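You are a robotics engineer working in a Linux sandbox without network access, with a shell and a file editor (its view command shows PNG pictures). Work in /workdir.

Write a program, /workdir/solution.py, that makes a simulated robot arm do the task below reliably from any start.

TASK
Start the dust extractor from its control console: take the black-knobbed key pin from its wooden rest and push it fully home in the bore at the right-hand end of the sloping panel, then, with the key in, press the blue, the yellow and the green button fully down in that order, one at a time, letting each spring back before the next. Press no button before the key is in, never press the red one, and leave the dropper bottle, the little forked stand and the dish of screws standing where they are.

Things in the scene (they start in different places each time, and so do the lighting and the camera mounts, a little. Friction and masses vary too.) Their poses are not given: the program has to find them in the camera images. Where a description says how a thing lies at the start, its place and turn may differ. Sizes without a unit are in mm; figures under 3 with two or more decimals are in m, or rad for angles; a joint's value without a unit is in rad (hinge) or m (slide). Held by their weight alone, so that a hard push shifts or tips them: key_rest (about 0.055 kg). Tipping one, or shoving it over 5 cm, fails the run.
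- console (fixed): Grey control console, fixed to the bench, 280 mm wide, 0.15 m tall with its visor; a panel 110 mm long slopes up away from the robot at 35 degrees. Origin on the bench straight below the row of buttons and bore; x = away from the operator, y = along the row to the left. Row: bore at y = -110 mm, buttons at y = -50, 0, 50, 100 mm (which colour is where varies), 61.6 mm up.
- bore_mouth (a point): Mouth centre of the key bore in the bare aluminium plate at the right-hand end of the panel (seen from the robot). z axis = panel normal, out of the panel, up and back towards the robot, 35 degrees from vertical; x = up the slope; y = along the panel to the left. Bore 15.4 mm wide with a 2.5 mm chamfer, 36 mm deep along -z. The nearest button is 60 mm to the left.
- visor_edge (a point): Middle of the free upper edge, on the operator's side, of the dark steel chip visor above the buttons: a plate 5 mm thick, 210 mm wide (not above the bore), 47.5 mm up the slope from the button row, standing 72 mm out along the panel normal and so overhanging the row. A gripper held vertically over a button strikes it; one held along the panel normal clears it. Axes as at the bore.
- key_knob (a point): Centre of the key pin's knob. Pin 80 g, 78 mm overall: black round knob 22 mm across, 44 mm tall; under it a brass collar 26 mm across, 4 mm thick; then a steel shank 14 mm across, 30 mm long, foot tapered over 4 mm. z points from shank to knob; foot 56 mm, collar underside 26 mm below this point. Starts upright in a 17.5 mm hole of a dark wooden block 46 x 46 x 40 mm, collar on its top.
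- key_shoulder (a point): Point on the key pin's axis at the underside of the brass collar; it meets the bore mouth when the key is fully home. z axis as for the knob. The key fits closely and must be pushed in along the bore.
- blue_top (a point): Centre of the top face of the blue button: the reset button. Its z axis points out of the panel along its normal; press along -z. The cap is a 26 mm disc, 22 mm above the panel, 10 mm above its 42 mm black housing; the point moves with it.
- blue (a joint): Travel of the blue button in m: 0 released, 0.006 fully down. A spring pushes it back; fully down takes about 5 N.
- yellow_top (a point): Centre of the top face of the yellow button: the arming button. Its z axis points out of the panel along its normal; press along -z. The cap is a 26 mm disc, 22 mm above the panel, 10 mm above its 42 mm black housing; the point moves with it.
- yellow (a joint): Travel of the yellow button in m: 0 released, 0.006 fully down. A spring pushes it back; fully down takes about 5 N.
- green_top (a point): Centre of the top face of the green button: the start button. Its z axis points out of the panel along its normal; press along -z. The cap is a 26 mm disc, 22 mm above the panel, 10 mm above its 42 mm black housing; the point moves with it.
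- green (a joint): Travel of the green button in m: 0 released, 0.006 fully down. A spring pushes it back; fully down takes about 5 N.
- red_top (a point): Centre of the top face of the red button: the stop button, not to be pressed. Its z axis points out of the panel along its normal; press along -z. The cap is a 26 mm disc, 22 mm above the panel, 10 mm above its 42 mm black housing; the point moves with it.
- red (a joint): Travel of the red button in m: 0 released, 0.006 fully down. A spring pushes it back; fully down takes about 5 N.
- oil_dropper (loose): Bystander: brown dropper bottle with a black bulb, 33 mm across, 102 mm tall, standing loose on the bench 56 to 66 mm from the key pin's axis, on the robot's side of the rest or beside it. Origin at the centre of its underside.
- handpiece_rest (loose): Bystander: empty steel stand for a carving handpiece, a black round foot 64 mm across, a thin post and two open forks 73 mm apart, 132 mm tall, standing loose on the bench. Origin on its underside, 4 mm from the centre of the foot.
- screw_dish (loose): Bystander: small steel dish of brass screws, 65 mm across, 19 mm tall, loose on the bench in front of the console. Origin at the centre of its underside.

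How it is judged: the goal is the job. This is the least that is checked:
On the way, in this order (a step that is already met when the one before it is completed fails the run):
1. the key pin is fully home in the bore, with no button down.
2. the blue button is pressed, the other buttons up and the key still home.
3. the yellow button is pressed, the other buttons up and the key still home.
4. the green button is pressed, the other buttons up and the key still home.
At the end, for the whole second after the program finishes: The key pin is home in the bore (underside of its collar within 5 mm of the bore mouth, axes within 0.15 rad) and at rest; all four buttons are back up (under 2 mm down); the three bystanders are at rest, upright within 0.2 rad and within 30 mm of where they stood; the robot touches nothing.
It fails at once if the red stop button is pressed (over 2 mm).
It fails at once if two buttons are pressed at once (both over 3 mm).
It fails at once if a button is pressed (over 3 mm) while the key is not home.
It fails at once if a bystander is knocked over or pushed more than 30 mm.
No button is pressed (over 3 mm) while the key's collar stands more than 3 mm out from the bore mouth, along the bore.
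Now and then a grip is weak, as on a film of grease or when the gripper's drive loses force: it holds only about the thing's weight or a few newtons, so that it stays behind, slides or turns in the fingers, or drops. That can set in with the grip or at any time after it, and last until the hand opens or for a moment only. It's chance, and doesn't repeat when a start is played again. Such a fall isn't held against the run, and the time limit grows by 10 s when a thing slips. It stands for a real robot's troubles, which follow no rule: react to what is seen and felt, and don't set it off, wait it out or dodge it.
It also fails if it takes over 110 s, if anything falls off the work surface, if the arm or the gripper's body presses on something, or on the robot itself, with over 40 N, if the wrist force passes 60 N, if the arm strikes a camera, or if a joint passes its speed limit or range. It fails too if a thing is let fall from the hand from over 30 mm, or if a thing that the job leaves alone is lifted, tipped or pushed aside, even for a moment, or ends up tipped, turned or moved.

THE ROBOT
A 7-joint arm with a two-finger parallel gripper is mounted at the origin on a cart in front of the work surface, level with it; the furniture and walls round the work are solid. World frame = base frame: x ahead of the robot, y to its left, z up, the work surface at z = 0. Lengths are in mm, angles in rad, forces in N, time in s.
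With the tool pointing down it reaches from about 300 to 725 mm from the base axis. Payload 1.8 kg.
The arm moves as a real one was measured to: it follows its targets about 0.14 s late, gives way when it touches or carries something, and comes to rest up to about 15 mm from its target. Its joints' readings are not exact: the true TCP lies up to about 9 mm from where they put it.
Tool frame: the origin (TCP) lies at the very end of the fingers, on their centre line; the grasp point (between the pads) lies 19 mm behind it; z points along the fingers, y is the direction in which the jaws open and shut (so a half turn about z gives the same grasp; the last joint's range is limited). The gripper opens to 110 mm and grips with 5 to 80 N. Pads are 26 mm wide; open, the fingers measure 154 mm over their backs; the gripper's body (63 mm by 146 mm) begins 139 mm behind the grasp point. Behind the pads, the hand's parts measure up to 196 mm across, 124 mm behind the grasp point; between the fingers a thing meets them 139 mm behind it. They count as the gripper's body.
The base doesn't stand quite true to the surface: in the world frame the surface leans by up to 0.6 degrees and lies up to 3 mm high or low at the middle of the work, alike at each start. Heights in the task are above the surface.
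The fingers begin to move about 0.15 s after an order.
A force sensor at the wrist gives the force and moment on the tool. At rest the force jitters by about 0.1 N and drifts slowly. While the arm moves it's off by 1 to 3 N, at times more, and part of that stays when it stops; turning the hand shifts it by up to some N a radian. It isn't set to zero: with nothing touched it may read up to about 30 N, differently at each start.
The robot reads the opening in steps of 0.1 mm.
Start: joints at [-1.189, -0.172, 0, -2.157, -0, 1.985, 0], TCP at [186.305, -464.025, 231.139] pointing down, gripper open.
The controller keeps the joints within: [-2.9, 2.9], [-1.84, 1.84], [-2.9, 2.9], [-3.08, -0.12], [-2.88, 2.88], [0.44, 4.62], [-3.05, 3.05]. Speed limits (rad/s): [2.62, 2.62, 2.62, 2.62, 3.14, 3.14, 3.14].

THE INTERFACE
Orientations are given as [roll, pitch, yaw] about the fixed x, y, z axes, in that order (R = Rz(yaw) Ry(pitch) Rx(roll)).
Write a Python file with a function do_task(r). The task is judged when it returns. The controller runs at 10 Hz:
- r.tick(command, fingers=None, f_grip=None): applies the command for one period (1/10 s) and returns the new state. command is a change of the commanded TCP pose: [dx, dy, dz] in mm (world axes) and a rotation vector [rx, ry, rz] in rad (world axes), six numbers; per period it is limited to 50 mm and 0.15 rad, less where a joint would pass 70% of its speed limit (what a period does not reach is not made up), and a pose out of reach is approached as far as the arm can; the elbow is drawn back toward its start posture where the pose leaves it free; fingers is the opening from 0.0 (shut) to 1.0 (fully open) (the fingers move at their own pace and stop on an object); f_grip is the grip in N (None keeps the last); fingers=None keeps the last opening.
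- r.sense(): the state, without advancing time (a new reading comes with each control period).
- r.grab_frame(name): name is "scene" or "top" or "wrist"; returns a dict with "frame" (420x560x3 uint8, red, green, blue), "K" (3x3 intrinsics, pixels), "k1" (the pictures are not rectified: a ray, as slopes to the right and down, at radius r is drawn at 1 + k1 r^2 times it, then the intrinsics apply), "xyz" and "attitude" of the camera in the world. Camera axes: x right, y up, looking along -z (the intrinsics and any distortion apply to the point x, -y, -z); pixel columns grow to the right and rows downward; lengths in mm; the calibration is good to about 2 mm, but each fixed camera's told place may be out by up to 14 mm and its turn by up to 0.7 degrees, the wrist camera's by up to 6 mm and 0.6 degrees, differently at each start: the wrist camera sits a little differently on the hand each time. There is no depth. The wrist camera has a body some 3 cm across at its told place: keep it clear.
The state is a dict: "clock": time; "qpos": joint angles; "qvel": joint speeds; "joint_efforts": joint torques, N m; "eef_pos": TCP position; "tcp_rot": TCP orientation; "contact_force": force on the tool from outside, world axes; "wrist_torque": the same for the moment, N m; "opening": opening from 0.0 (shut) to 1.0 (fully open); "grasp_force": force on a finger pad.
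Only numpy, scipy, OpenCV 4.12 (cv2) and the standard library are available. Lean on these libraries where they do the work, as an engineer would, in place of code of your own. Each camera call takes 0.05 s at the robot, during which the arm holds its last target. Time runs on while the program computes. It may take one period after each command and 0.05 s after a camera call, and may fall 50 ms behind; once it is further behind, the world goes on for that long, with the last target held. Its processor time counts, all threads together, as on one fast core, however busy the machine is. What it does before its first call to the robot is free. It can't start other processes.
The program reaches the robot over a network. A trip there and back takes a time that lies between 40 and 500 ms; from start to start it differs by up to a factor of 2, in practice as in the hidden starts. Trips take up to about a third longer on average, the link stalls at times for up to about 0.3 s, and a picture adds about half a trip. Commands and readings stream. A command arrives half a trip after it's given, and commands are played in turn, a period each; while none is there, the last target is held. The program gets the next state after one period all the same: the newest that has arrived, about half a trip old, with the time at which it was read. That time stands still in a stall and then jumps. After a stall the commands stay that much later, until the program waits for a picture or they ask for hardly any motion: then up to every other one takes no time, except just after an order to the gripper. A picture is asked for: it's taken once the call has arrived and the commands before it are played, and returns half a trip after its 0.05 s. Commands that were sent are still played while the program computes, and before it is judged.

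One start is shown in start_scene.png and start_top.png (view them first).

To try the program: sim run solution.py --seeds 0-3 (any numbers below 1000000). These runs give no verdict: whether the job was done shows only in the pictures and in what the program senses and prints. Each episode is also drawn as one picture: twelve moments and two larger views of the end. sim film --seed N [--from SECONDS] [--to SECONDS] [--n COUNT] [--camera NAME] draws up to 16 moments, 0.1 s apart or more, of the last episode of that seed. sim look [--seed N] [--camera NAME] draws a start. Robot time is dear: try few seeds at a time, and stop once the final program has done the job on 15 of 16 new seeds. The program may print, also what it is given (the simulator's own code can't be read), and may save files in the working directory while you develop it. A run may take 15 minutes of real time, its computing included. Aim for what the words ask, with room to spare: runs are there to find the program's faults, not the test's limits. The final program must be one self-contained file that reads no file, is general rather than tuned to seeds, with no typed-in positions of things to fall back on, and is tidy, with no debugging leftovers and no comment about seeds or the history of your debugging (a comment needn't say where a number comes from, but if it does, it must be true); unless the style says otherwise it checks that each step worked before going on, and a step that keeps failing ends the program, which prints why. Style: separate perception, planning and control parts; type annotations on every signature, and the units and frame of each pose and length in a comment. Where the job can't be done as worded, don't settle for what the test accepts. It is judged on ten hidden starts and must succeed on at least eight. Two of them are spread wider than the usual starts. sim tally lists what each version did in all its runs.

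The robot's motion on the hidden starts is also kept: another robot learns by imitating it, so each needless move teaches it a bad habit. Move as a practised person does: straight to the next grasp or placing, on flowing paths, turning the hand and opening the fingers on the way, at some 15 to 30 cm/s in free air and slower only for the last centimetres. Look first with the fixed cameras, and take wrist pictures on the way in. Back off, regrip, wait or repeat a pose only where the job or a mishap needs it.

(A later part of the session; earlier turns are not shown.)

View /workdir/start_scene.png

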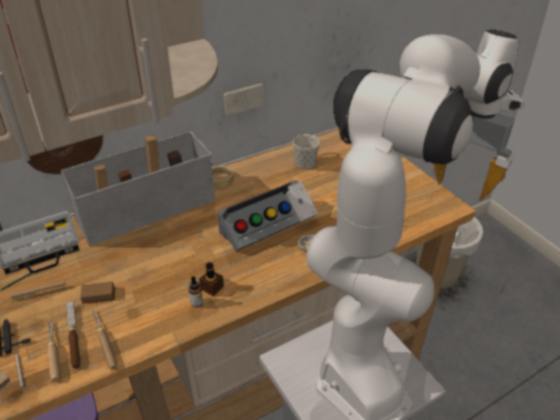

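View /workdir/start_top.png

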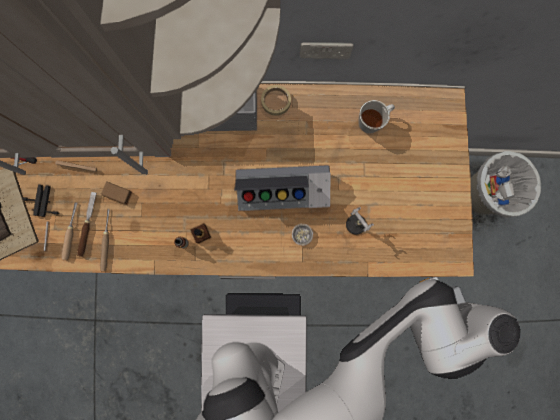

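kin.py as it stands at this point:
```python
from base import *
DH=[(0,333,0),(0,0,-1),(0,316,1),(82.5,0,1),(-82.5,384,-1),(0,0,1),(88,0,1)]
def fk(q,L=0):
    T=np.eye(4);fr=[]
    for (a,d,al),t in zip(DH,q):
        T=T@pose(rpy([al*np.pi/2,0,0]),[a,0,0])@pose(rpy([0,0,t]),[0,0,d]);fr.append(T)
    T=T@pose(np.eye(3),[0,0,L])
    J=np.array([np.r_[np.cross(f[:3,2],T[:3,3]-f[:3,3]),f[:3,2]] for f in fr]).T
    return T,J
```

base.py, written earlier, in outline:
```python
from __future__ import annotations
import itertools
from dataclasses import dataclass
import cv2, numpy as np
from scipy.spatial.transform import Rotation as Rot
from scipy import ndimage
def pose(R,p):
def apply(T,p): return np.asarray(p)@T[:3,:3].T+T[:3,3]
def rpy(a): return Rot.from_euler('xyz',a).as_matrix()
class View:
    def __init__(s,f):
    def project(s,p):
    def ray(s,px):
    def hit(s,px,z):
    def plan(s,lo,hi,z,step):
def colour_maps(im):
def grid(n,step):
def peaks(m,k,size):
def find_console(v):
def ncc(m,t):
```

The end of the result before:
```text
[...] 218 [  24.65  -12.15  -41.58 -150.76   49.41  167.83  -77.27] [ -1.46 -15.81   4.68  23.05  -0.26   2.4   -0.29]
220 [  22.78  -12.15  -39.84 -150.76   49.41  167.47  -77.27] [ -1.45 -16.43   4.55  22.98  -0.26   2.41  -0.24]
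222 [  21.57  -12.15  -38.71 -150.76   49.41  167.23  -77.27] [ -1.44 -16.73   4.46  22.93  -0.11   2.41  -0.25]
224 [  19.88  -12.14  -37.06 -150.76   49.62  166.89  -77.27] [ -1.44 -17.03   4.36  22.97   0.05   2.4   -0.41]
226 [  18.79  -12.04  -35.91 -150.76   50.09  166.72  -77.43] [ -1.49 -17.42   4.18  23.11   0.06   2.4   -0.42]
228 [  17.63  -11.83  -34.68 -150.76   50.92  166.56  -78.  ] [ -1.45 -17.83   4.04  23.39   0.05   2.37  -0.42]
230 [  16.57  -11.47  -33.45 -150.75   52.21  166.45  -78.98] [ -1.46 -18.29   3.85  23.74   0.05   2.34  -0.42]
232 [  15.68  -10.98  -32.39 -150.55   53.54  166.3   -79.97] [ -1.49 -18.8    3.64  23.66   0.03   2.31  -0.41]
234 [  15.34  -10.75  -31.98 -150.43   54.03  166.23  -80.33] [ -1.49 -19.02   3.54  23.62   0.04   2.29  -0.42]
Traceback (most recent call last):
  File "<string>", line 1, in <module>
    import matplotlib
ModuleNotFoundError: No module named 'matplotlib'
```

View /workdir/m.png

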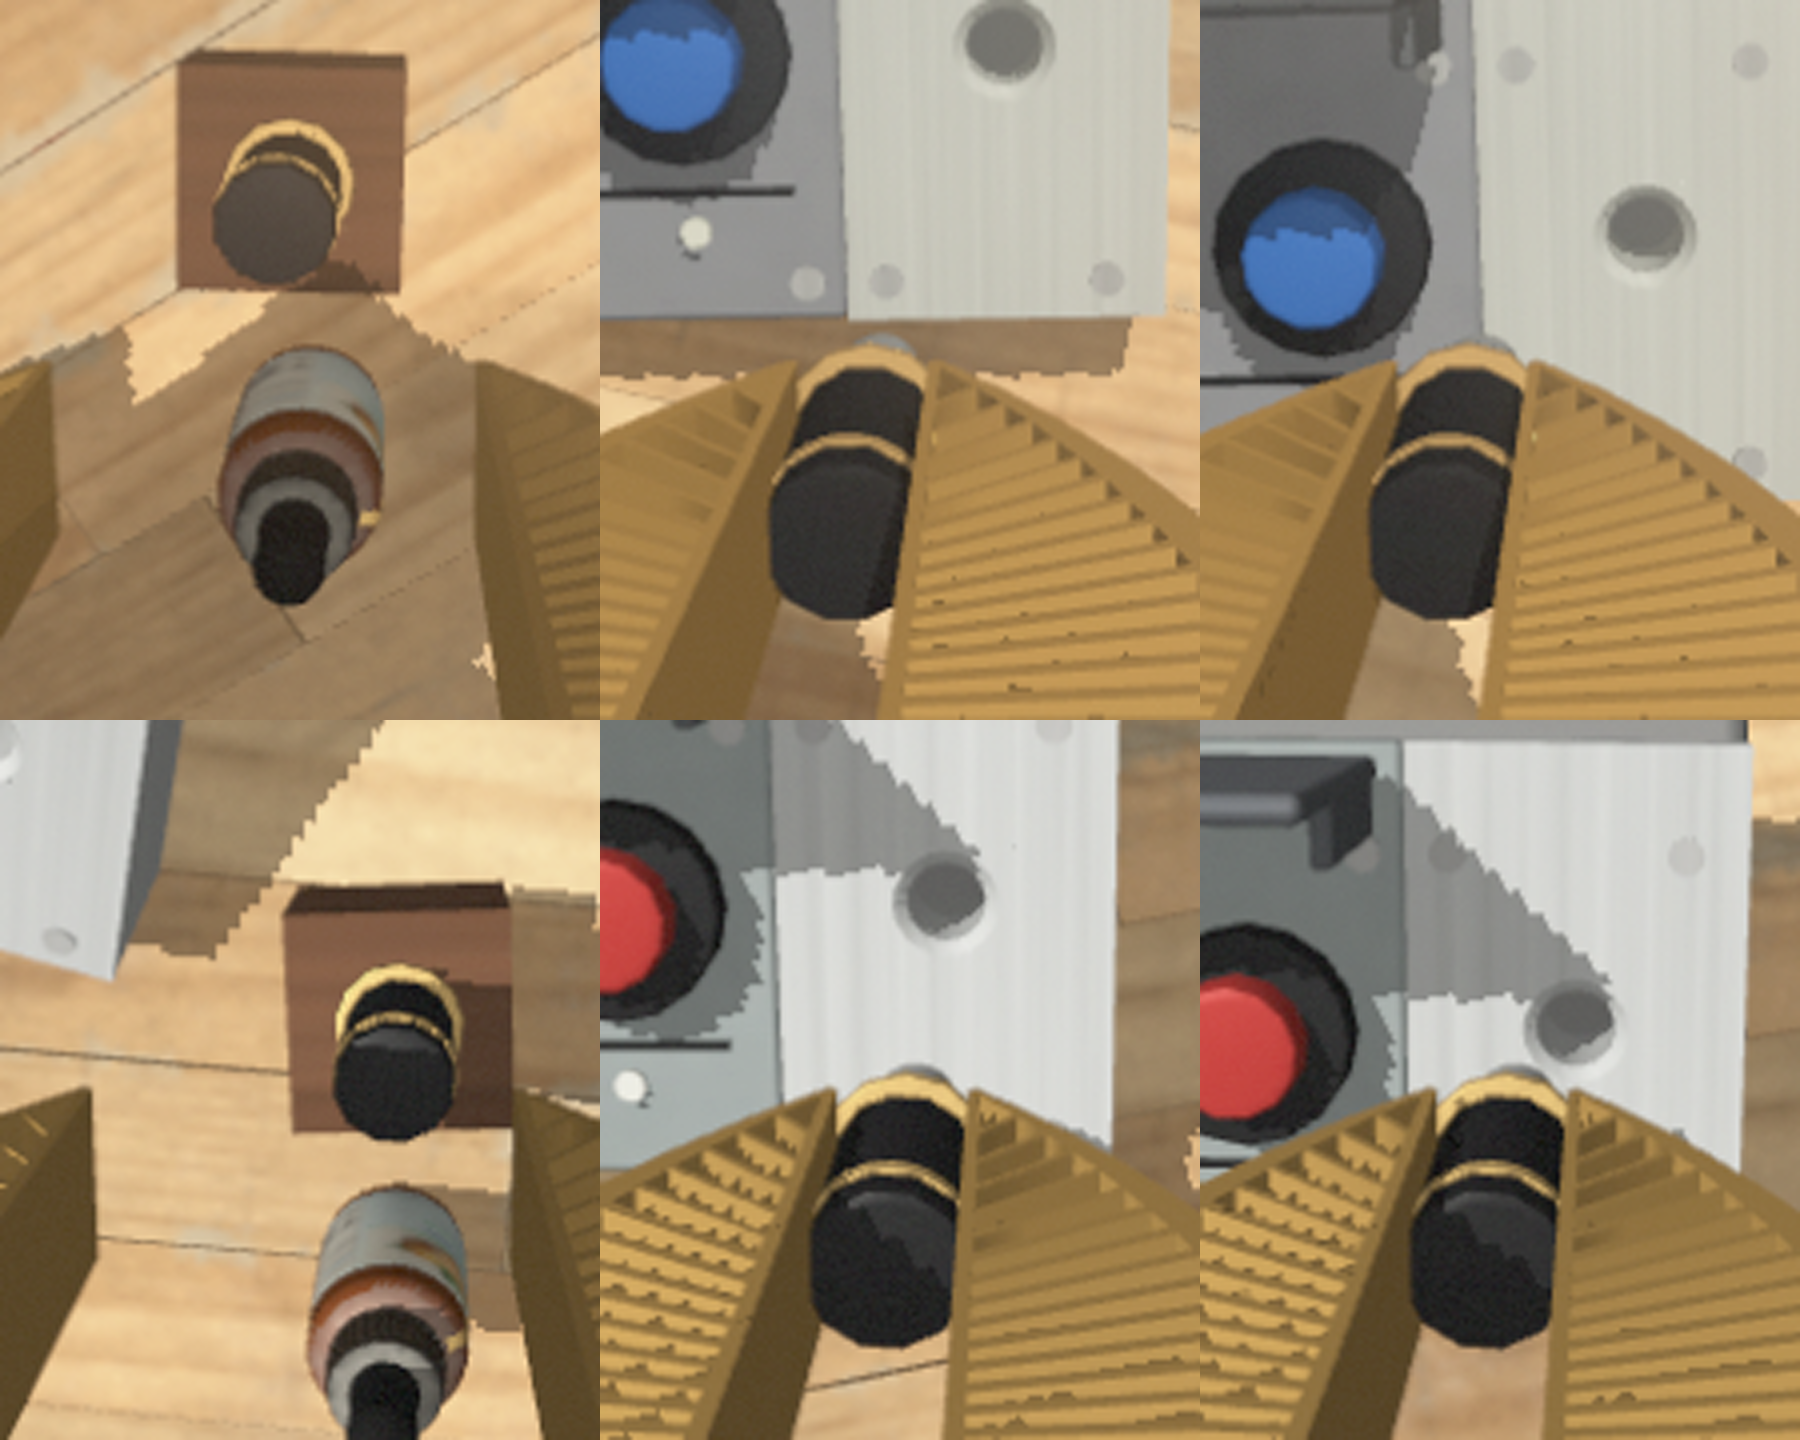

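```bash
cd /workdir; cat > fit1.py <<'E'
from kin import *
import pickle
from scipy.optimize import least_squares
np.set_printoptions(precision=3,suppress=True,linewidth=220)
def greg(q):
    T=np.eye(4);fr=[]
    for (a,d,al),t in zip(DH,q):
        T=T@pose(rpy([al*np.pi/2,0,0]),[a/1e3,0,0])@pose(rpy([0,0,t]),[0,0,d/1e3]);fr.append(T)
    Y=np.zeros((7,28));g=np.array([0,0,9.81])
    for k in range(7):
        for i in range(k+1):
            z=fr[i][:3,2]
            Y[i,4*k]=z@np.cross(fr[k][:3,3]-fr[i][:3,3],g)
            for a in range(3): Y[i,4*k+1+a]=z@np.cross(fr[k][:3,a],g)
    return Y
if __name__=='__main__':
  for fn in('bgyr','rbyg'):
    log,pics=pickle.load(open(f'data/p1_{fn}.pkl','rb'))
    # friction: tau = Y th + fc*sign(v) + fv*v + off on moving joints
    A=[];b=[]
    for p,R,s in log:
        Y=greg(s['qpos']);v=s['qvel']
        for i in range(7):
            if abs(v[i])>.02 and np.abs(v).max()<.5:
                r=np.zeros(21);r[i]=np.sign(v[i]);r[7+i]=v[i];r[14+i]=1
                A.append(np.r_[Y[i],r]);b.append(s['joint_efforts'][i])
    A=np.array(A);b=np.array(b);th=np.linalg.lstsq(A,b,rcond=1e-4)[0]
    print(fn,np.std(A@th-b),th[28:].reshape(3,7),sep='\n')
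    # static samples after pictures
    for t,f,s,n in pics[2:-1]:
        p,R,_=log[n-1];T,J=fk(s['qpos'],348.3)
        e=np.r_[p-s['eef_pos'],Rot.from_matrix(R@T[:3,:3].T).as_rotvec()*1e3]
        J[3:]*=1e3
        u=s['joint_efforts']-greg(s['qpos'])@th[:28]
        nv=np.linalg.svd(J)[2][-1]
        print(t,e.round(1),'dq',(1e3*np.linalg.pinv(J)@e).round(1),'u',u.round(2),'n',nv.round(2))
E
python3 fit1.py
```

```text
bgyr
0.19840692460680093
[[ 1.363  2.104  0.535  1.08   0.692  0.086  0.359]
 [-1.243 -2.167 -0.346 -0.875  0.121  0.828  0.045]
 [-0.242  0.429  0.258  6.27  -0.105  1.237  0.028]]
hover [ 5.1  1.8  0.6 -7.8 -3.9 -7.5] dq [ -5.   14.5  10.4  15.1 -13.5   2.6  22.5] u [ 1.13  2.   -0.11  7.08 -0.79  1.46  0.39] n [-0.66 -0.09  0.65  0.01  0.28 -0.04 -0.22]
low [  5.3   1.2   0.3 -10.3  -4.4  -7.9] dq [ -2.7  14.3   8.1  15.5 -17.7   0.9  26. ] u [ 1.04  2.42 -0.12  6.93 -0.78  1.4   0.39] n [ 0.69  0.03 -0.69 -0.   -0.19  0.01  0.14]
pre [  0.5  -0.9  -1.1 -11.3 -10.8  -7.5] dq [  0.4  -2.4   4.9  -8.6 -20.6  14.   28.7] u [ 1.06  2.5  -0.19  4.99 -0.78  1.48  0.4 ] n [ 0.7   0.01 -0.71 -0.   -0.08  0.    0.06]
grip [  0.5  -0.9  -1.1 -11.3 -10.3  -7.5] dq [  0.4  -2.1   4.9  -8.1 -20.6  13.1  28.8] u [ 1.07  2.53 -0.2   5.   -0.78  1.46  0.4 ] n [ 0.7   0.   -0.71 -0.   -0.08  0.    0.06]
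lift [ -2.1  -1.5   8.1 -11.3  -5.6  -9.4] dq [ -1.4 -19.8   6.9   2.1 -12.  -19.3  21.5] u [ 1.08 -0.37 -0.18  7.37 -0.58  0.85  0.37] n [ 0.69  0.01 -0.67 -0.   -0.21  0.01  0.16]
c1 [  7.2   2.7  11.3  10.5 -28.3   7.4] dq [  3.6 -28.8  -2.5   4.2  -0.2   1.2  -9.5] u [ 0.25 -0.15  0.67  7.15  0.55  1.99 -0.34] n [ 0.17 -0.13 -0.31 -0.04 -0.74  0.05  0.55]
c2 [  5.9  -3.    2.6 -14.5   0.7   2.4] dq [10.  19.  -2.3 18.4 -0.5 -4.3  3.1] u [ 0.48  2.35  0.79  7.26  0.56  1.52 -0.32] n [ 0.17 -0.16 -0.29 -0.06 -0.74  0.08  0.55]
top2 [ 6.1 -3.8  3.1  1.3 -9.2  4. ] dq [  3.9  12.5 -11.7  21.2  19.1 -12.8 -25.4] u [-1.43  2.38  0.67  7.47  0.71  1.05 -0.33] n [-0.68  0.06  0.68  0.03  0.21 -0.1  -0.15]
rbyg
0.2624752052745089
[[  1.16    2.105   0.551   1.189   0.771   0.201   0.538]
 [ -1.9    -0.905  -1.316  -1.388   1.448   0.492   0.071]
 [ -0.42  -51.284  -0.258  42.538   3.092   4.555   0.183]]
hover [ 4.4 -6.4  1.4 -8.7 -0.5 16. ] dq [ -0.4  14.2  -1.   21.3 -11.2  -2.4 -11.2] u [  0.54 -49.67  -0.65  43.54   2.53   4.73  -0.37] n [-0.7   0.01  0.71  0.   -0.08 -0.    0.06]
low [ 2.5 -5.   1.2 -9.5 -3.  15.2] dq [ -0.8   5.2  -1.    8.7  -8.6   3.9 -11.7] u [  0.52 -49.74  -0.71  42.76   2.48   4.81  -0.37] n [-0.69  0.01  0.71  0.   -0.15 -0.    0.1 ]
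pre [-0.8 -2.6 -0.7 -9.1 -3.8 14.8] dq [ -1.1  -3.   -1.   -8.6  -7.8  13.6 -11.3] u [  0.5  -48.66  -0.77  40.79   2.27   4.81  -0.37] n [-0.67  0.01  0.68  0.   -0.24 -0.    0.16]
grip [-0.8 -2.6 -0.5 -6.6 -5.  13. ] dq [ -2.7  -3.3  -0.7  -8.3  -3.9  12.7 -13.5] u [  0.32 -48.7   -1.    40.84   2.46   4.79  -0.39] n [-0.67  0.01  0.68  0.   -0.24 -0.    0.16]
lift [-1.3  0.9  8.1  3.9 -2.2 12.1] dq [ -2.2 -12.5  -0.1   5.6   5.7 -18.2 -17.4] u [  0.55 -52.05  -0.76  43.58   3.31   4.19  -0.4 ] n [-0.69  0.    0.71  0.   -0.08 -0.    0.06]
c1 [ -0.8   3.6  11.   -4.3 -28.5   8.6] dq [ 17.9 -46.7 -14.2 -24.    8.6  11.7 -17.4] u [  0.82 -52.34  -0.78  41.36   3.04   4.9    0.06] n [ 0.25 -0.05 -0.38 -0.09 -0.7   0.08  0.54]
c2 [  6.4  -2.7   3.3  -4.9  -7.1 -10. ] dq [ 5.7 13.3  2.2 14.8  5.7  9.6  9. ] u [  0.8  -49.76  -0.64  42.69   2.21   4.69   0.72] n [ 0.23 -0.06 -0.36 -0.09 -0.71  0.07  0.55]
top2 [  2.9   0.7   4.6  -3.4 -16.5  -5.4] dq [ 9.6 -7.2 -1.8 -5.2  6.2 18.8  3.4] u [  0.79 -49.1   -0.81  39.58   2.23   4.86   0.63] n [ 0.11 -0.04 -0.28 -0.05 -0.76  0.03  0.57]
```

```bash
cd /workdir; cat > fit2.py <<'E'
from kin import *
import pickle,sys
from scipy.optimize import least_squares
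np.set_printoptions(precision=3,suppress=True,linewidth=220)
DHa=np.array(DH,float)
def fkf(q):
    T=np.eye(4);Z=np.zeros((7,3));O=np.zeros((7,3))
    for i in range(7):
        a,d,al=DHa[i];ca,sa=(1,0) if al==0 else (0,al);c,s=np.cos(q[i]),np.sin(q[i])
        T=T@np.array([[c,-s,0,a/1e3],[s*ca,c*ca,-sa,-sa*d/1e3],[s*sa,c*sa,ca,ca*d/1e3],[0,0,0,1]]);Z[i]=T[:3,2];O[i]=T[:3,3]
    p=T[:3,3]+.3483*T[:3,2]
    return p,T[:3,:3],np.r_[np.cross(Z,p-O).T,Z.T]
Q0=np.array([-1.189,-.172,0,-2.157,0,1.985,0])
def rv(R): return cv2.Rodrigues(R)[0][:,0]
def ik(q,p,R,W):
    _,_,J=fkf(q);N=np.eye(7)-np.linalg.pinv(J)@J
    q=q+N@(W*(Q0-q))
    for k in range(2):
        p1,R1,J=fkf(q);q=q+J.T@np.linalg.solve(J@J.T+1e-5*np.eye(6),np.r_[p/1e3-p1,rv(R@R1.T)])
    return q
if __name__=='__main__':
  D=[pickle.load(open(f'data/p1_{fn}.pkl','rb')) for fn in('bgyr','rbyg')]
  def qc(log,W):
    q=Q0;o=[]
    for p,R,s in log: q=ik(q,p,R,W);o.append(q)
    return np.array(o)
  def res(W):
    r=[]
    for log,pics in D:
        Q=qc(log,W)
        for t,f,s,n in pics[2:-1]: r+=list(Q[n-1]-s['qpos'])
    return np.array(r)
  o=least_squares(res,np.array([0,0,.1,0,0,0,0.]),diff_step=None,x_scale=.01,max_nfev=15)
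  print(o.x);print((o.fun.reshape(-1,7)*1e3).round())
E
time python3 fit2.py
```

```text
[-0.004  0.21   0.061  0.713  0.122  0.211  0.028]
[[ -0.  15.   6.  15. -16.   3.  24.]
 [-18.  14.  24.  16. -14.   0.  23.]
 [ -8.  -2.  13.  -8. -20.  14.  28.]
 [  8.  -2.  -3.  -8. -22.  13.  30.]
 [ 12. -19.  -6.   2. -16. -19.  25.]
 [  4. -28.  -1.   5.   6.   1. -14.]
 [ 10.  20.  -2.  19.   2.  -5.   1.]
 [  3.  13. -11.  21.  19. -13. -25.]
 [  8.  14.  -9.  21. -10.  -2. -12.]
 [  5.   5.  -7.   9.  -7.   4. -13.]
 [ -1.  -3.  -1.  -9.  -8.  14. -11.]
 [ -6.  -3.   2.  -8.  -5.  13. -13.]
 [  1. -12.  -3.   6.   6. -18. -18.]
 [ 14. -47. -11. -23.   9.  11. -18.]
 [  5.  13.   2.  15.   5.   9.  10.]
 [ 10.  -7.  -3.  -5.   5.  19.   5.]]

real	0m13.605s
user	0m14.131s
sys	0m0.068s
```

```bash
cd /workdir; cat > fit3.py <<'E'
from fit2 import *
from fit1 import greg
def servo(q,qc,P,dt,ext=np.zeros(6),v=None):
    p,R,J=fkf(q)
    K=np.diag(P['Kq'])+J.T@(P['Kx'][:,None]*J)
    A=K*(P['tau']+dt);t=K@(qc-q)+P['b']+J.T@ext;f=P['f']
    v=np.zeros(7) if v is None else v
    for it in range(12):
        for i in range(7):
            r=t[i]-A[i]@v+A[i,i]*v[i]
            v[i]=(r-f[i] if r>f[i] else r+f[i] if r<-f[i] else 0)/A[i,i]
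    return q+v*dt,v
def unpack(x):
    return dict(W=np.r_[x[0],[x[1]]*6]*1.,Kq=np.exp(x[2:9]),Kx=np.repeat(np.exp(x[9:11]),3),f=np.abs(x[11:18]),b=x[18:25],tau=.14)
x0=np.r_[0,.15,np.log([40,30,50,25,35,25,10]),np.log([400,15]),[1.3,1.3,.7,1.1,.7,.35,.4],np.zeros(7)]
D=[pickle.load(open(f'data/p1_{fn}.pkl','rb')) for fn in('bgyr','rbyg')]
def res(x,full=False):
    P=unpack(x);r=[]
    for log,pics in D:
        q=Q0.copy();qc=Q0.copy();v=None;at={n:s for t,f,s,n in pics[2:-1]};out=[]
        for k,(p,R,s) in enumerate(log):
            qc=ik(qc,p,R,P['W']);ext=np.array([0,0,-.8*(k>88),0,0,0])
            q,v=servo(q,qc,P,.1,ext,v);out.append(q)
            if k+1 in at:
                for _ in range(4): q,v=servo(q,qc,P,.1,ext,v)
                s=at[k+1];pp,RR,_=fkf(q)
                r+=list(pp*1e3-s['eef_pos'])+list(rv(RR@rpy(s['tcp_rot']).T)*200)+list((q-s['qpos'])*30)
        if full: yield np.array(out)
    if not full: yield np.r_[r,(x-x0)*np.r_[1,1,[2]*9,[4]*7,[3]*7]]
if __name__=='__main__':
    f=lambda x:next(res(x))
    print(f(x0)[:-25].reshape(-1,13)[:,:6].round(1))
    o=least_squares(f,x0,x_scale=np.r_[.03,.03,[.3]*23],diff_step=None,max_nfev=14)
    print(unpack(o.x));print(o.fun[:-25].reshape(-1,13).round(1));np.save('data/plant.npy',o.x)
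E
time python3 fit3.py
```

```text
[[ 0.9 -1.5  3.4 -0.2 -2.8 -0.4]
 [ 0.7 -2.   3.9 -0.2 -2.6 -0.4]
 [ 1.2 -2.5  4.6 -0.3 -0.9 -0.4]
 [ 1.1 -2.4  4.6 -0.3 -0.8 -0.4]
 [-1.6 -1.2  0.5 -2.9 -1.2  1.3]
 [ 3.9  0.8  8.  -0.9 -3.6  2.5]
 [ 0.5 -3.1  1.5 -2.6 -0.4  1.8]
 [ 2.1 -4.3  3.   0.7 -1.4  1.2]
 [-0.5 -3.4  5.1 -1.3 -2.3 -0.8]
 [ 0.  -1.5  5.7 -1.2 -1.9 -0.5]
 [ 0.1 -1.5  4.6 -0.7 -0.3  1.8]
 [ 0.2 -1.3  4.8 -0.2 -0.6  2. ]
 [-1.4 -0.1  0.8 -1.2  0.5  1.4]
 [ 1.3 -2.   7.5 -3.1 -1.2  2.8]
 [-1.2 -1.3  5.7 -0.4 -2.5 -0.7]
 [-0.8  0.7  5.8  0.1 -3.1 -1.7]]
{'W': array([-0.008,  0.091,  0.091,  0.091,  0.091,  0.091,  0.091]), 'Kq': array([42.764,  9.03 ,  5.208, 81.065,  0.685, 41.558,  1.674]), 'Kx': array([291.296, 291.296, 291.296,  93.347,  93.347,  93.347]), 'f': array([1.192, 0.698, 0.185, 1.26 , 0.106, 0.54 , 0.267]), 'b': array([-0.486,  1.988,  0.509, -1.252,  0.674, -1.303, -0.124]), 'tau': 0.14}
[[ -1.7   2.7  -0.2   0.5   1.   -0.7  -1.6  -0.2   1.6   0.1   0.8  -0.3  -0.4]
 [ -1.4   1.7   0.5   0.2   1.3  -0.8  -1.3  -0.    1.4   0.1   0.5  -0.3  -0.1]
 [ -0.2   0.3  -0.7   0.1   0.9  -0.8  -0.2   0.1   0.2   0.1   0.1  -0.1   0. ]
 [ -0.3   0.3  -1.1   0.1   1.1  -0.8   0.5   0.2  -0.5   0.1   0.   -0.1   0.1]
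 [ -2.5   0.6  -3.9  -1.1   1.9  -1.   -0.1   0.2   0.3   0.   -0.   -0.1   0.3]
 [  6.3   6.5   3.1   1.4  -3.8   0.4  -0.2   0.8   1.9   0.4   6.6   0.2  -4.7]
 [  1.7  -2.2  -4.6  -2.4   0.4   0.5   1.    0.6  -0.6   0.3   1.5   0.3  -1.4]
 [  4.5  -3.   -3.6  -0.3  -0.5  -0.   18.9  -4.5 -20.5  -1.6 -16.    4.4  11.4]
 [  1.1  -0.6   1.    0.    1.1   2.9  -0.1   0.2   0.2   0.4  -0.2  -0.3  -0.3]
 [  1.5  -1.1   1.    0.4   0.5   2.7  -0.9   0.2   0.9   0.4  -0.2  -0.3  -0.3]
 [ -0.3  -1.   -0.9   1.1   0.1   2.9  -1.7   0.2   1.6   0.2  -0.4  -0.1  -0.3]
 [ -0.3  -0.9  -0.6   1.6  -0.1   2.6  -2.1   0.2   2.    0.2  -0.4  -0.2  -0.2]
 [ -0.8   2.9  -3.7   2.6   1.    2.3  -2.2   0.2   2.3   0.1  -0.   -0.2  -0.3]
 [ -3.7  -1.6   6.   -2.9  -3.7  -0.2   0.7  -1.   -1.1  -1.   -1.9   0.9   1.2]
 [ -0.4  -3.4   2.   -0.9  -1.8  -2.6   1.3  -0.5  -2.4  -0.8  -5.4   0.9   4.4]
 [  1.4  -2.8   3.8  -1.2  -2.9  -2.2  -0.2  -0.    0.8   0.1   2.7   0.5  -1.8]]

real	1m7.041s
user	1m7.570s
sys	0m0.044s
```

```bash
cd /workdir; cat > t_f.py <<'E'
from base import *
import pickle
d=pickle.load(open('data/p0_0.pkl','rb'));v=View(d['wrist']);s=d['s']
v.T=np.linalg.inv(pose(rpy(s['tcp_rot']),s['eef_pos']))@v.T
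print(v.T)
m=np.mean([cv2.imread(f'wr0/{i}.png') for i in range(24)],0)
out=[]
for im in (m,cv2.imread('wr0/20.png'),cv2.imread('wr0/11.png')):
  im=cv2.resize(((im[200:]/255)**.7*255).astype(np.uint8),None,fx=3,fy=3,interpolation=cv2.INTER_CUBIC)
  for sg in(1,-1):
    for x in(13,-13):
        for z in range(0,-130,-10):
            u=(v.project([x,sg*55,z])+.5-[0,200])*3-.5;cv2.circle(im,tuple(np.round(u).astype(int)),2,(0,0,255),-1)
  out.append(im)
cv2.imwrite('m.png',np.vstack(out))
E
python3 t_f.py
```

View /workdir/m.png

```text
[[-5.19220963e-04 -9.78368196e-01 -2.06870498e-01  6.73714267e+01]
 [ 9.99999864e-01 -4.98484363e-04 -1.52364141e-04  1.43021718e+01]
 [ 4.59465212e-05 -2.06870549e-01  9.78368322e-01 -2.21074731e+02]
 [ 0.00000000e+00  0.00000000e+00  0.00000000e+00  1.00000000e+00]]
```

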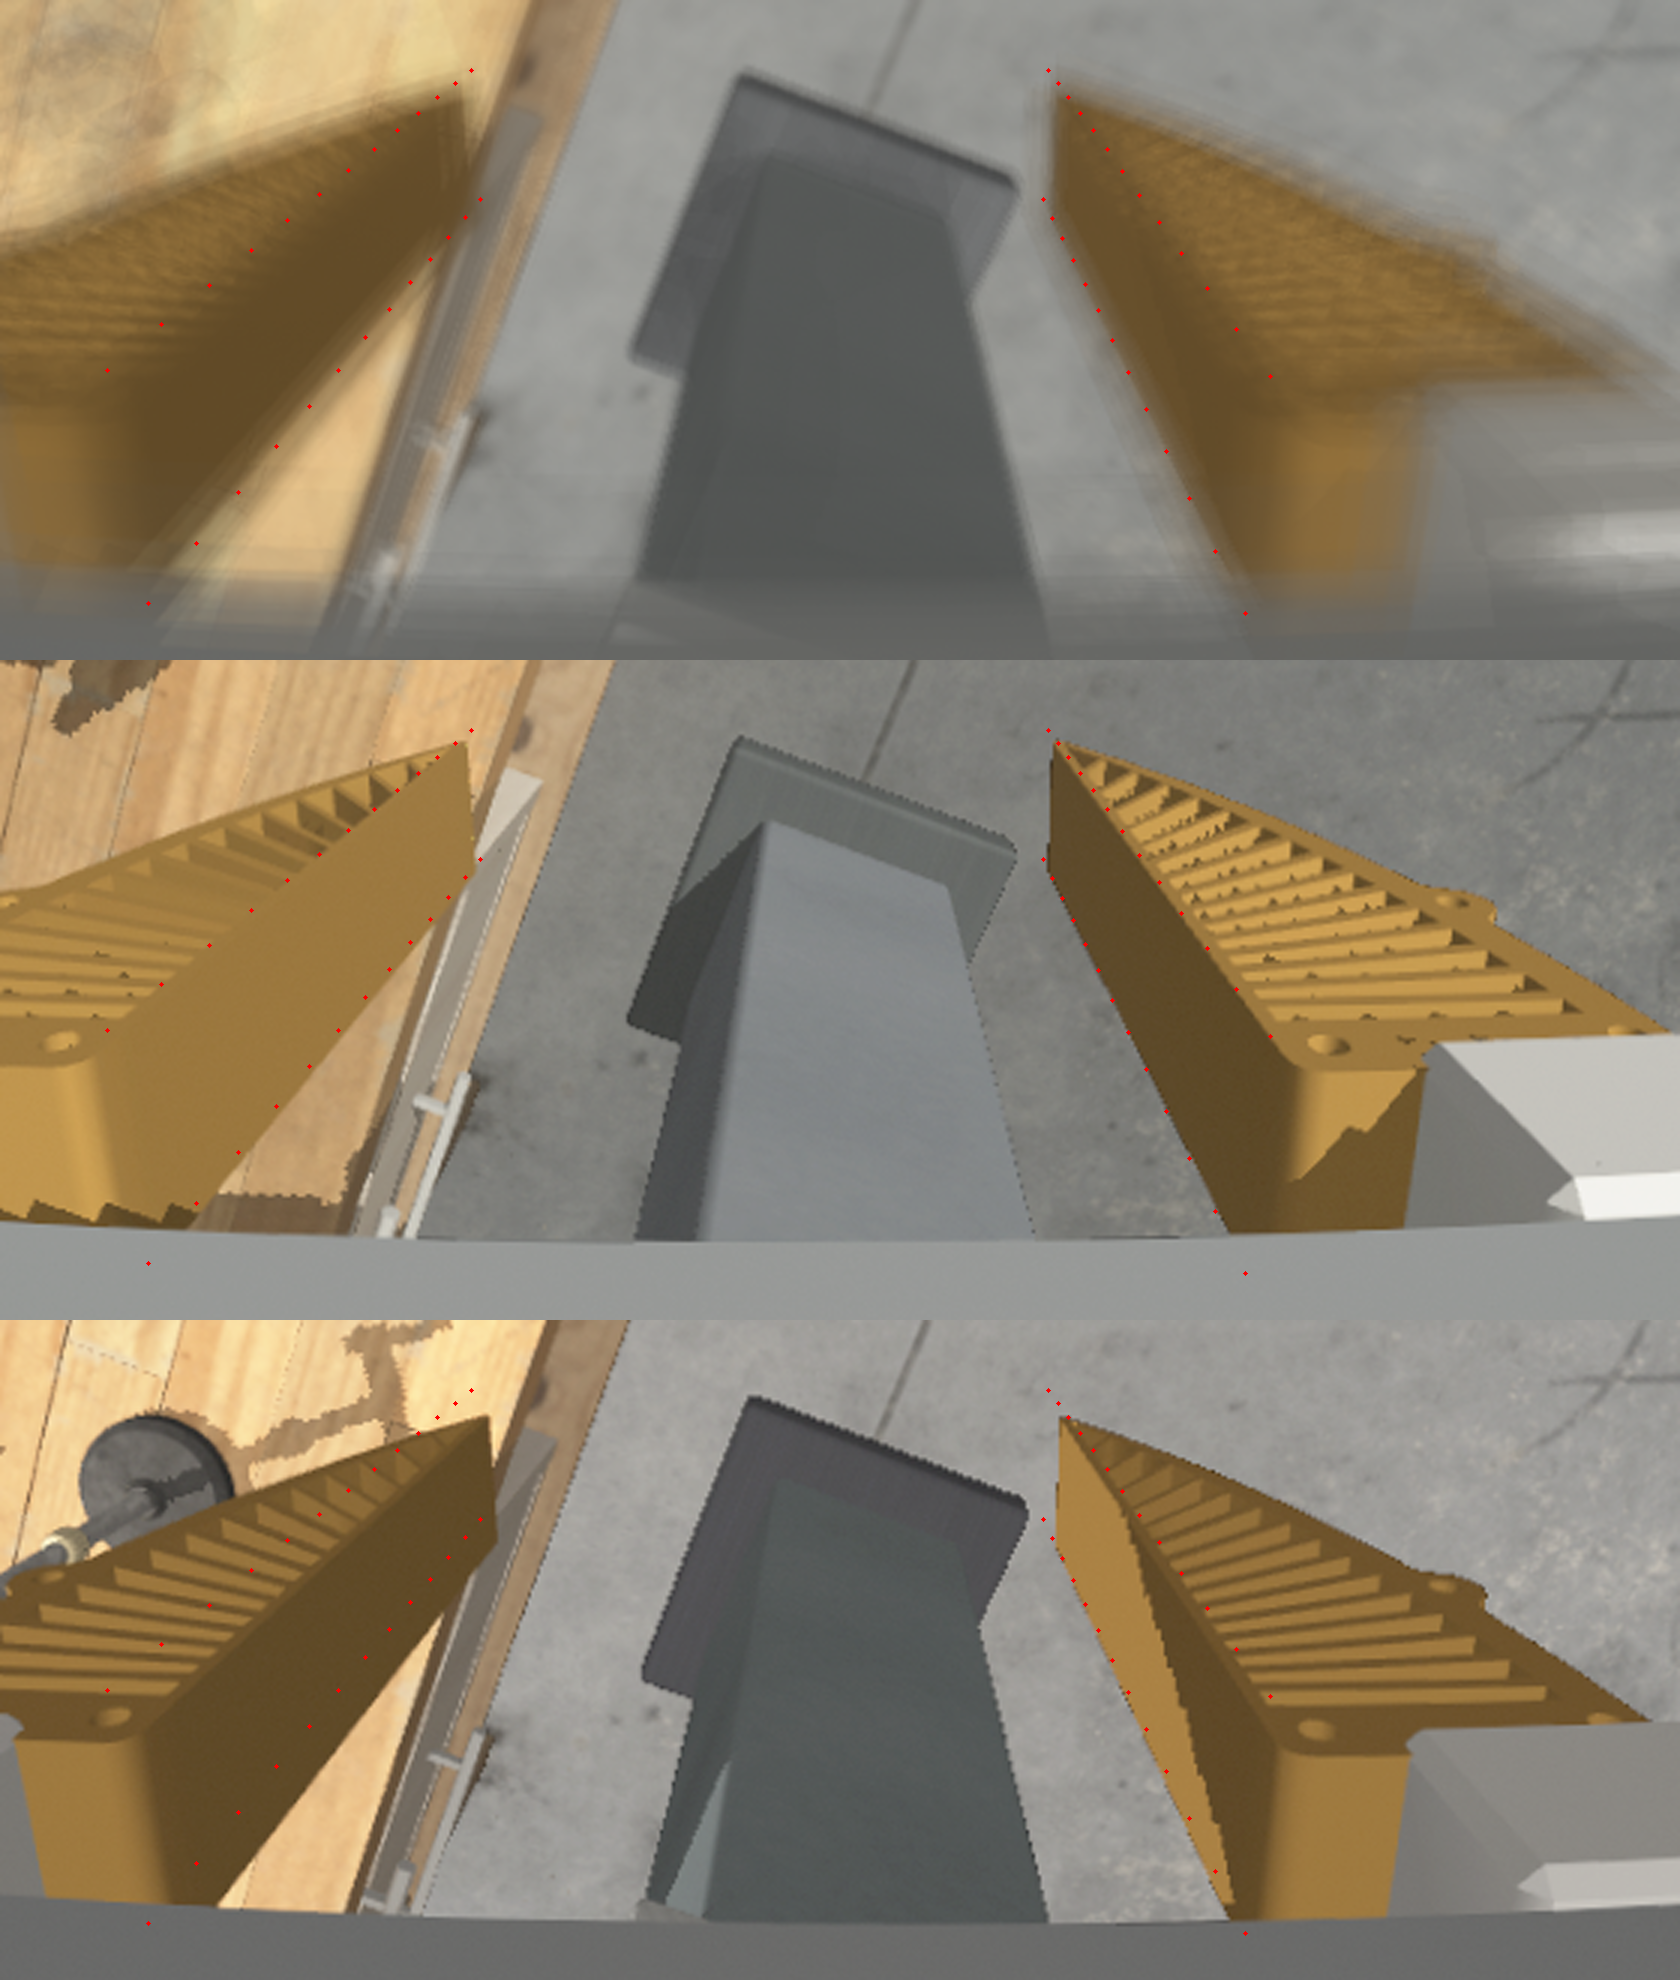

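```bash
cd /workdir; cat > edge.py <<'E'
from base import *
from scipy.optimize import least_squares
def twist(x): return pose(Rot.from_rotvec(x[3:6]).as_matrix(),x[:3])
def sample(im,px):
    sh=px.shape[:-1];m=px.reshape(-1,sh[-1],2).astype(np.float32)
    return cv2.remap(im,m,None,cv2.INTER_LINEAR,borderMode=cv2.BORDER_REPLICATE).reshape(*sh,-1)
def segs(line): return np.stack([line[:-1],line[1:]],1)
def locate(v,S):
    p=v.project(S);t=p[:,1]-p[:,0];n=np.c_[t[:,1],-t[:,0]]
    return p.mean(1),n/np.linalg.norm(n,axis=1,keepdims=True)
def strength(im,px,n):
    return np.linalg.norm(sample(im,px+.75*n)-sample(im,px-.75*n),axis=-1)
def snap(im,c,n,reach):
    t=np.arange(-reach,reach+.01,.25)
    s=strength(im,c[:,None]+t[:,None]*n[:,None],n[:,None])
    s=ndimage.gaussian_filter1d(s,2,axis=1)
    k=(s*np.exp(-.5*(t/reach)**2)).argmax(1)
    return c+t[k,None]*n,s[np.arange(len(k)),k]
E
cat > t_f2.py <<'E'
from edge import *
import pickle,copy
np.set_printoptions(precision=2,suppress=True,linewidth=200)
d=pickle.load(open('data/p0_0.pkl','rb'));v=View(d['wrist']);s=d['s']
v.T=np.linalg.inv(pose(rpy(s['tcp_rot']),s['eef_pos']))@v.T
def fingers(sh,op=110):
    y0,z0,w0,w1,x0,t0,t1=sh;S=[]
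    for sg in(1,-1):
        y=sg*(op/2+y0)
        for a,b,n in(([x0+w0-1,y,z0],[x0-w0+1,y,z0],12),([x0-w0,y,z0],[x0-w1,y,z0-80],16),([x0+w0,y+sg*t0,z0],[x0+(w0+w1)/2,y+sg*t1,z0-40],16)):
            S.append(segs(np.linspace(a,b,n+1)))
    return np.concatenate(S)
ims=[cv2.imread(f'wr0/{i}.png')[...,::-1].astype(np.float32) for i in range(24)]
sh=np.array([.4,-4,11,13,-2,1.5,15.])
X=np.zeros((24,6));sig=np.array([3,3,3,.005,.005,.005])
def mv(x,S): return apply(twist(x),S-v.T[:3,3])+v.T[:3,3]
for i,im in enumerate(ims):
    c,n=locate(v,fingers(sh));g=np.stack(grid(12,1.),-1).reshape(-1,1,2)
    sc=np.minimum(strength(cv2.GaussianBlur(im,(0,0),1.2),c+g,n),15).mean(1);b=g[sc.argmax(),0]
    X[i,:3]=v.T[:3,:3]@np.r_[b*.53,0]
for reach in(5,3,2,1.5,1.5):
    obs=[]
    for im,x in zip(ims,X):
        c,n=locate(v,mv(x,fingers(sh)));obs.append((snap(im,c,n,reach)[0],n))
    def res(p):
        S=fingers(p[:7]);r=[]
        for x,(e,n) in zip(p[7:].reshape(-1,6),obs):
            q=((locate(v,mv(x,S))[0]-e)*n).sum(1)/.4
            r+=[np.sign(q)*np.sqrt(np.log1p(q*q)),x/sig]
        return np.concatenate(r)
    o=least_squares(res,np.r_[sh,X.ravel()],x_scale=np.r_[np.ones(7),np.tile(sig,24)],max_nfev=12);sh=o.x[:7];X=o.x[7:].reshape(-1,6)
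    print(sh,o.cost)
print(np.c_[X[:,:3],np.degrees(X[:,3:]),[mv(x,np.zeros(3)) for x in X]])
out=[]
for im,x in list(zip(ims,X))[:24:2]:
    im=cv2.resize(im[215:370,60:440,::-1].astype(np.uint8),None,fx=2,fy=2,interpolation=cv2.INTER_CUBIC)
    for p in locate(v,mv(x,fingers(sh)))[0]: cv2.circle(im,tuple(np.round((p+.5-[60,215])*2-.5).astype(int)),1,(0,0,255),-1)
    out.append(im)
cv2.imwrite('m.png',np.vstack([np.hstack(out[i*2:i*2+2]) for i in range(6)]))
E
time python3 t_f2.py
```

View /workdir/m.png

```text
[-15.98 -67.18   7.68   8.08  17.86   4.53  22.66] 1729.4990212179728
[-13.74 -58.33   8.22   7.64  14.61   7.21  25.73] 1366.7144762877713
[ -9.34 -41.04   8.95   7.96   8.5   10.04  28.84] 1027.8966971152952
[-10.92 -47.3    8.75   7.54  10.52   9.98  28.67] 806.1132893133821
[-10.09 -43.99   8.72   7.51   9.19  11.64  30.03] 782.8958932011849
[[-0.59  2.51  1.64 -0.28 -0.34 -0.23 -1.94  3.86  1.31]
 [-2.37 -2.21  1.71 -0.19  0.19 -0.88 -1.85 -0.47  1.98]
 [-0.62  0.43 -4.4  -0.5  -0.06 -0.2  -0.91  2.62 -4.36]
 [ 1.33  1.51  0.62 -0.31  0.02  0.02  1.43  2.68  0.73]
 [ 2.98  0.6  -2.74  0.06  0.38 -0.69  4.3   1.18 -2.31]
 [ 2.04  2.    3.87 -0.42  0.83 -0.53  5.12  4.24  4.92]
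 [ 1.54  1.98 -0.78 -0.56 -0.24 -0.18  0.56  4.36 -0.93]
 [ 1.15 -0.67  1.65 -0.62 -0.11 -0.2   0.68  1.94  1.65]
 [-1.92  0.6   1.37 -0.34  0.16  0.26 -1.25  1.6   1.63]
 [-1.35  3.56  0.86 -0.31  0.61 -0.33  0.93  5.13  1.64]
 [-5.46 -1.6   0.84 -0.27 -0.24  0.74 -6.22 -1.42  0.62]
 [-1.38  0.99 -3.73 -0.6   0.13 -0.32 -0.96  3.68 -3.44]
 [ 4.09  0.26 -0.28 -0.55 -0.45  0.14  2.4   2.22 -0.69]
 [ 1.3   2.13  0.36 -1.07  0.04  0.07  1.47  6.17  0.64]
 [-1.57  4.71  2.35  0.29 -0.6   0.14 -3.84  3.43  1.56]
 [-0.46 -0.27 -1.09  0.37  0.16  0.45  0.26 -2.23 -1.  ]
 [-3.56  0.51 -0.09 -0.38  0.36 -0.36 -2.24  2.39  0.42]
 [ 3.91 -0.14 -0.77 -0.83  0.11  0.42  4.42  2.58 -0.45]
 [-1.43  1.75 -0.39 -0.61 -0.15  0.32 -1.93  3.73 -0.42]
 [-0.14 -1.07  2.4  -0.52  0.21  0.51  0.79  0.33  2.77]
 [-0.85  4.03  0.53  0.32  0.15  0.24 -0.23  2.54  0.61]
 [ 1.96  3.21  1.8  -0.17 -0.7   0.37 -0.65  3.43  1.  ]
 [ 1.46 -0.21 -4.77 -0.4   0.04 -0.81  1.43  2.27 -4.63]
 [-0.08  1.53 -1.07 -0.68 -0.11  0.31 -0.42  3.78 -1.04]]

real	0m18.067s
user	0m39.629s
sys	0m0.227s
```

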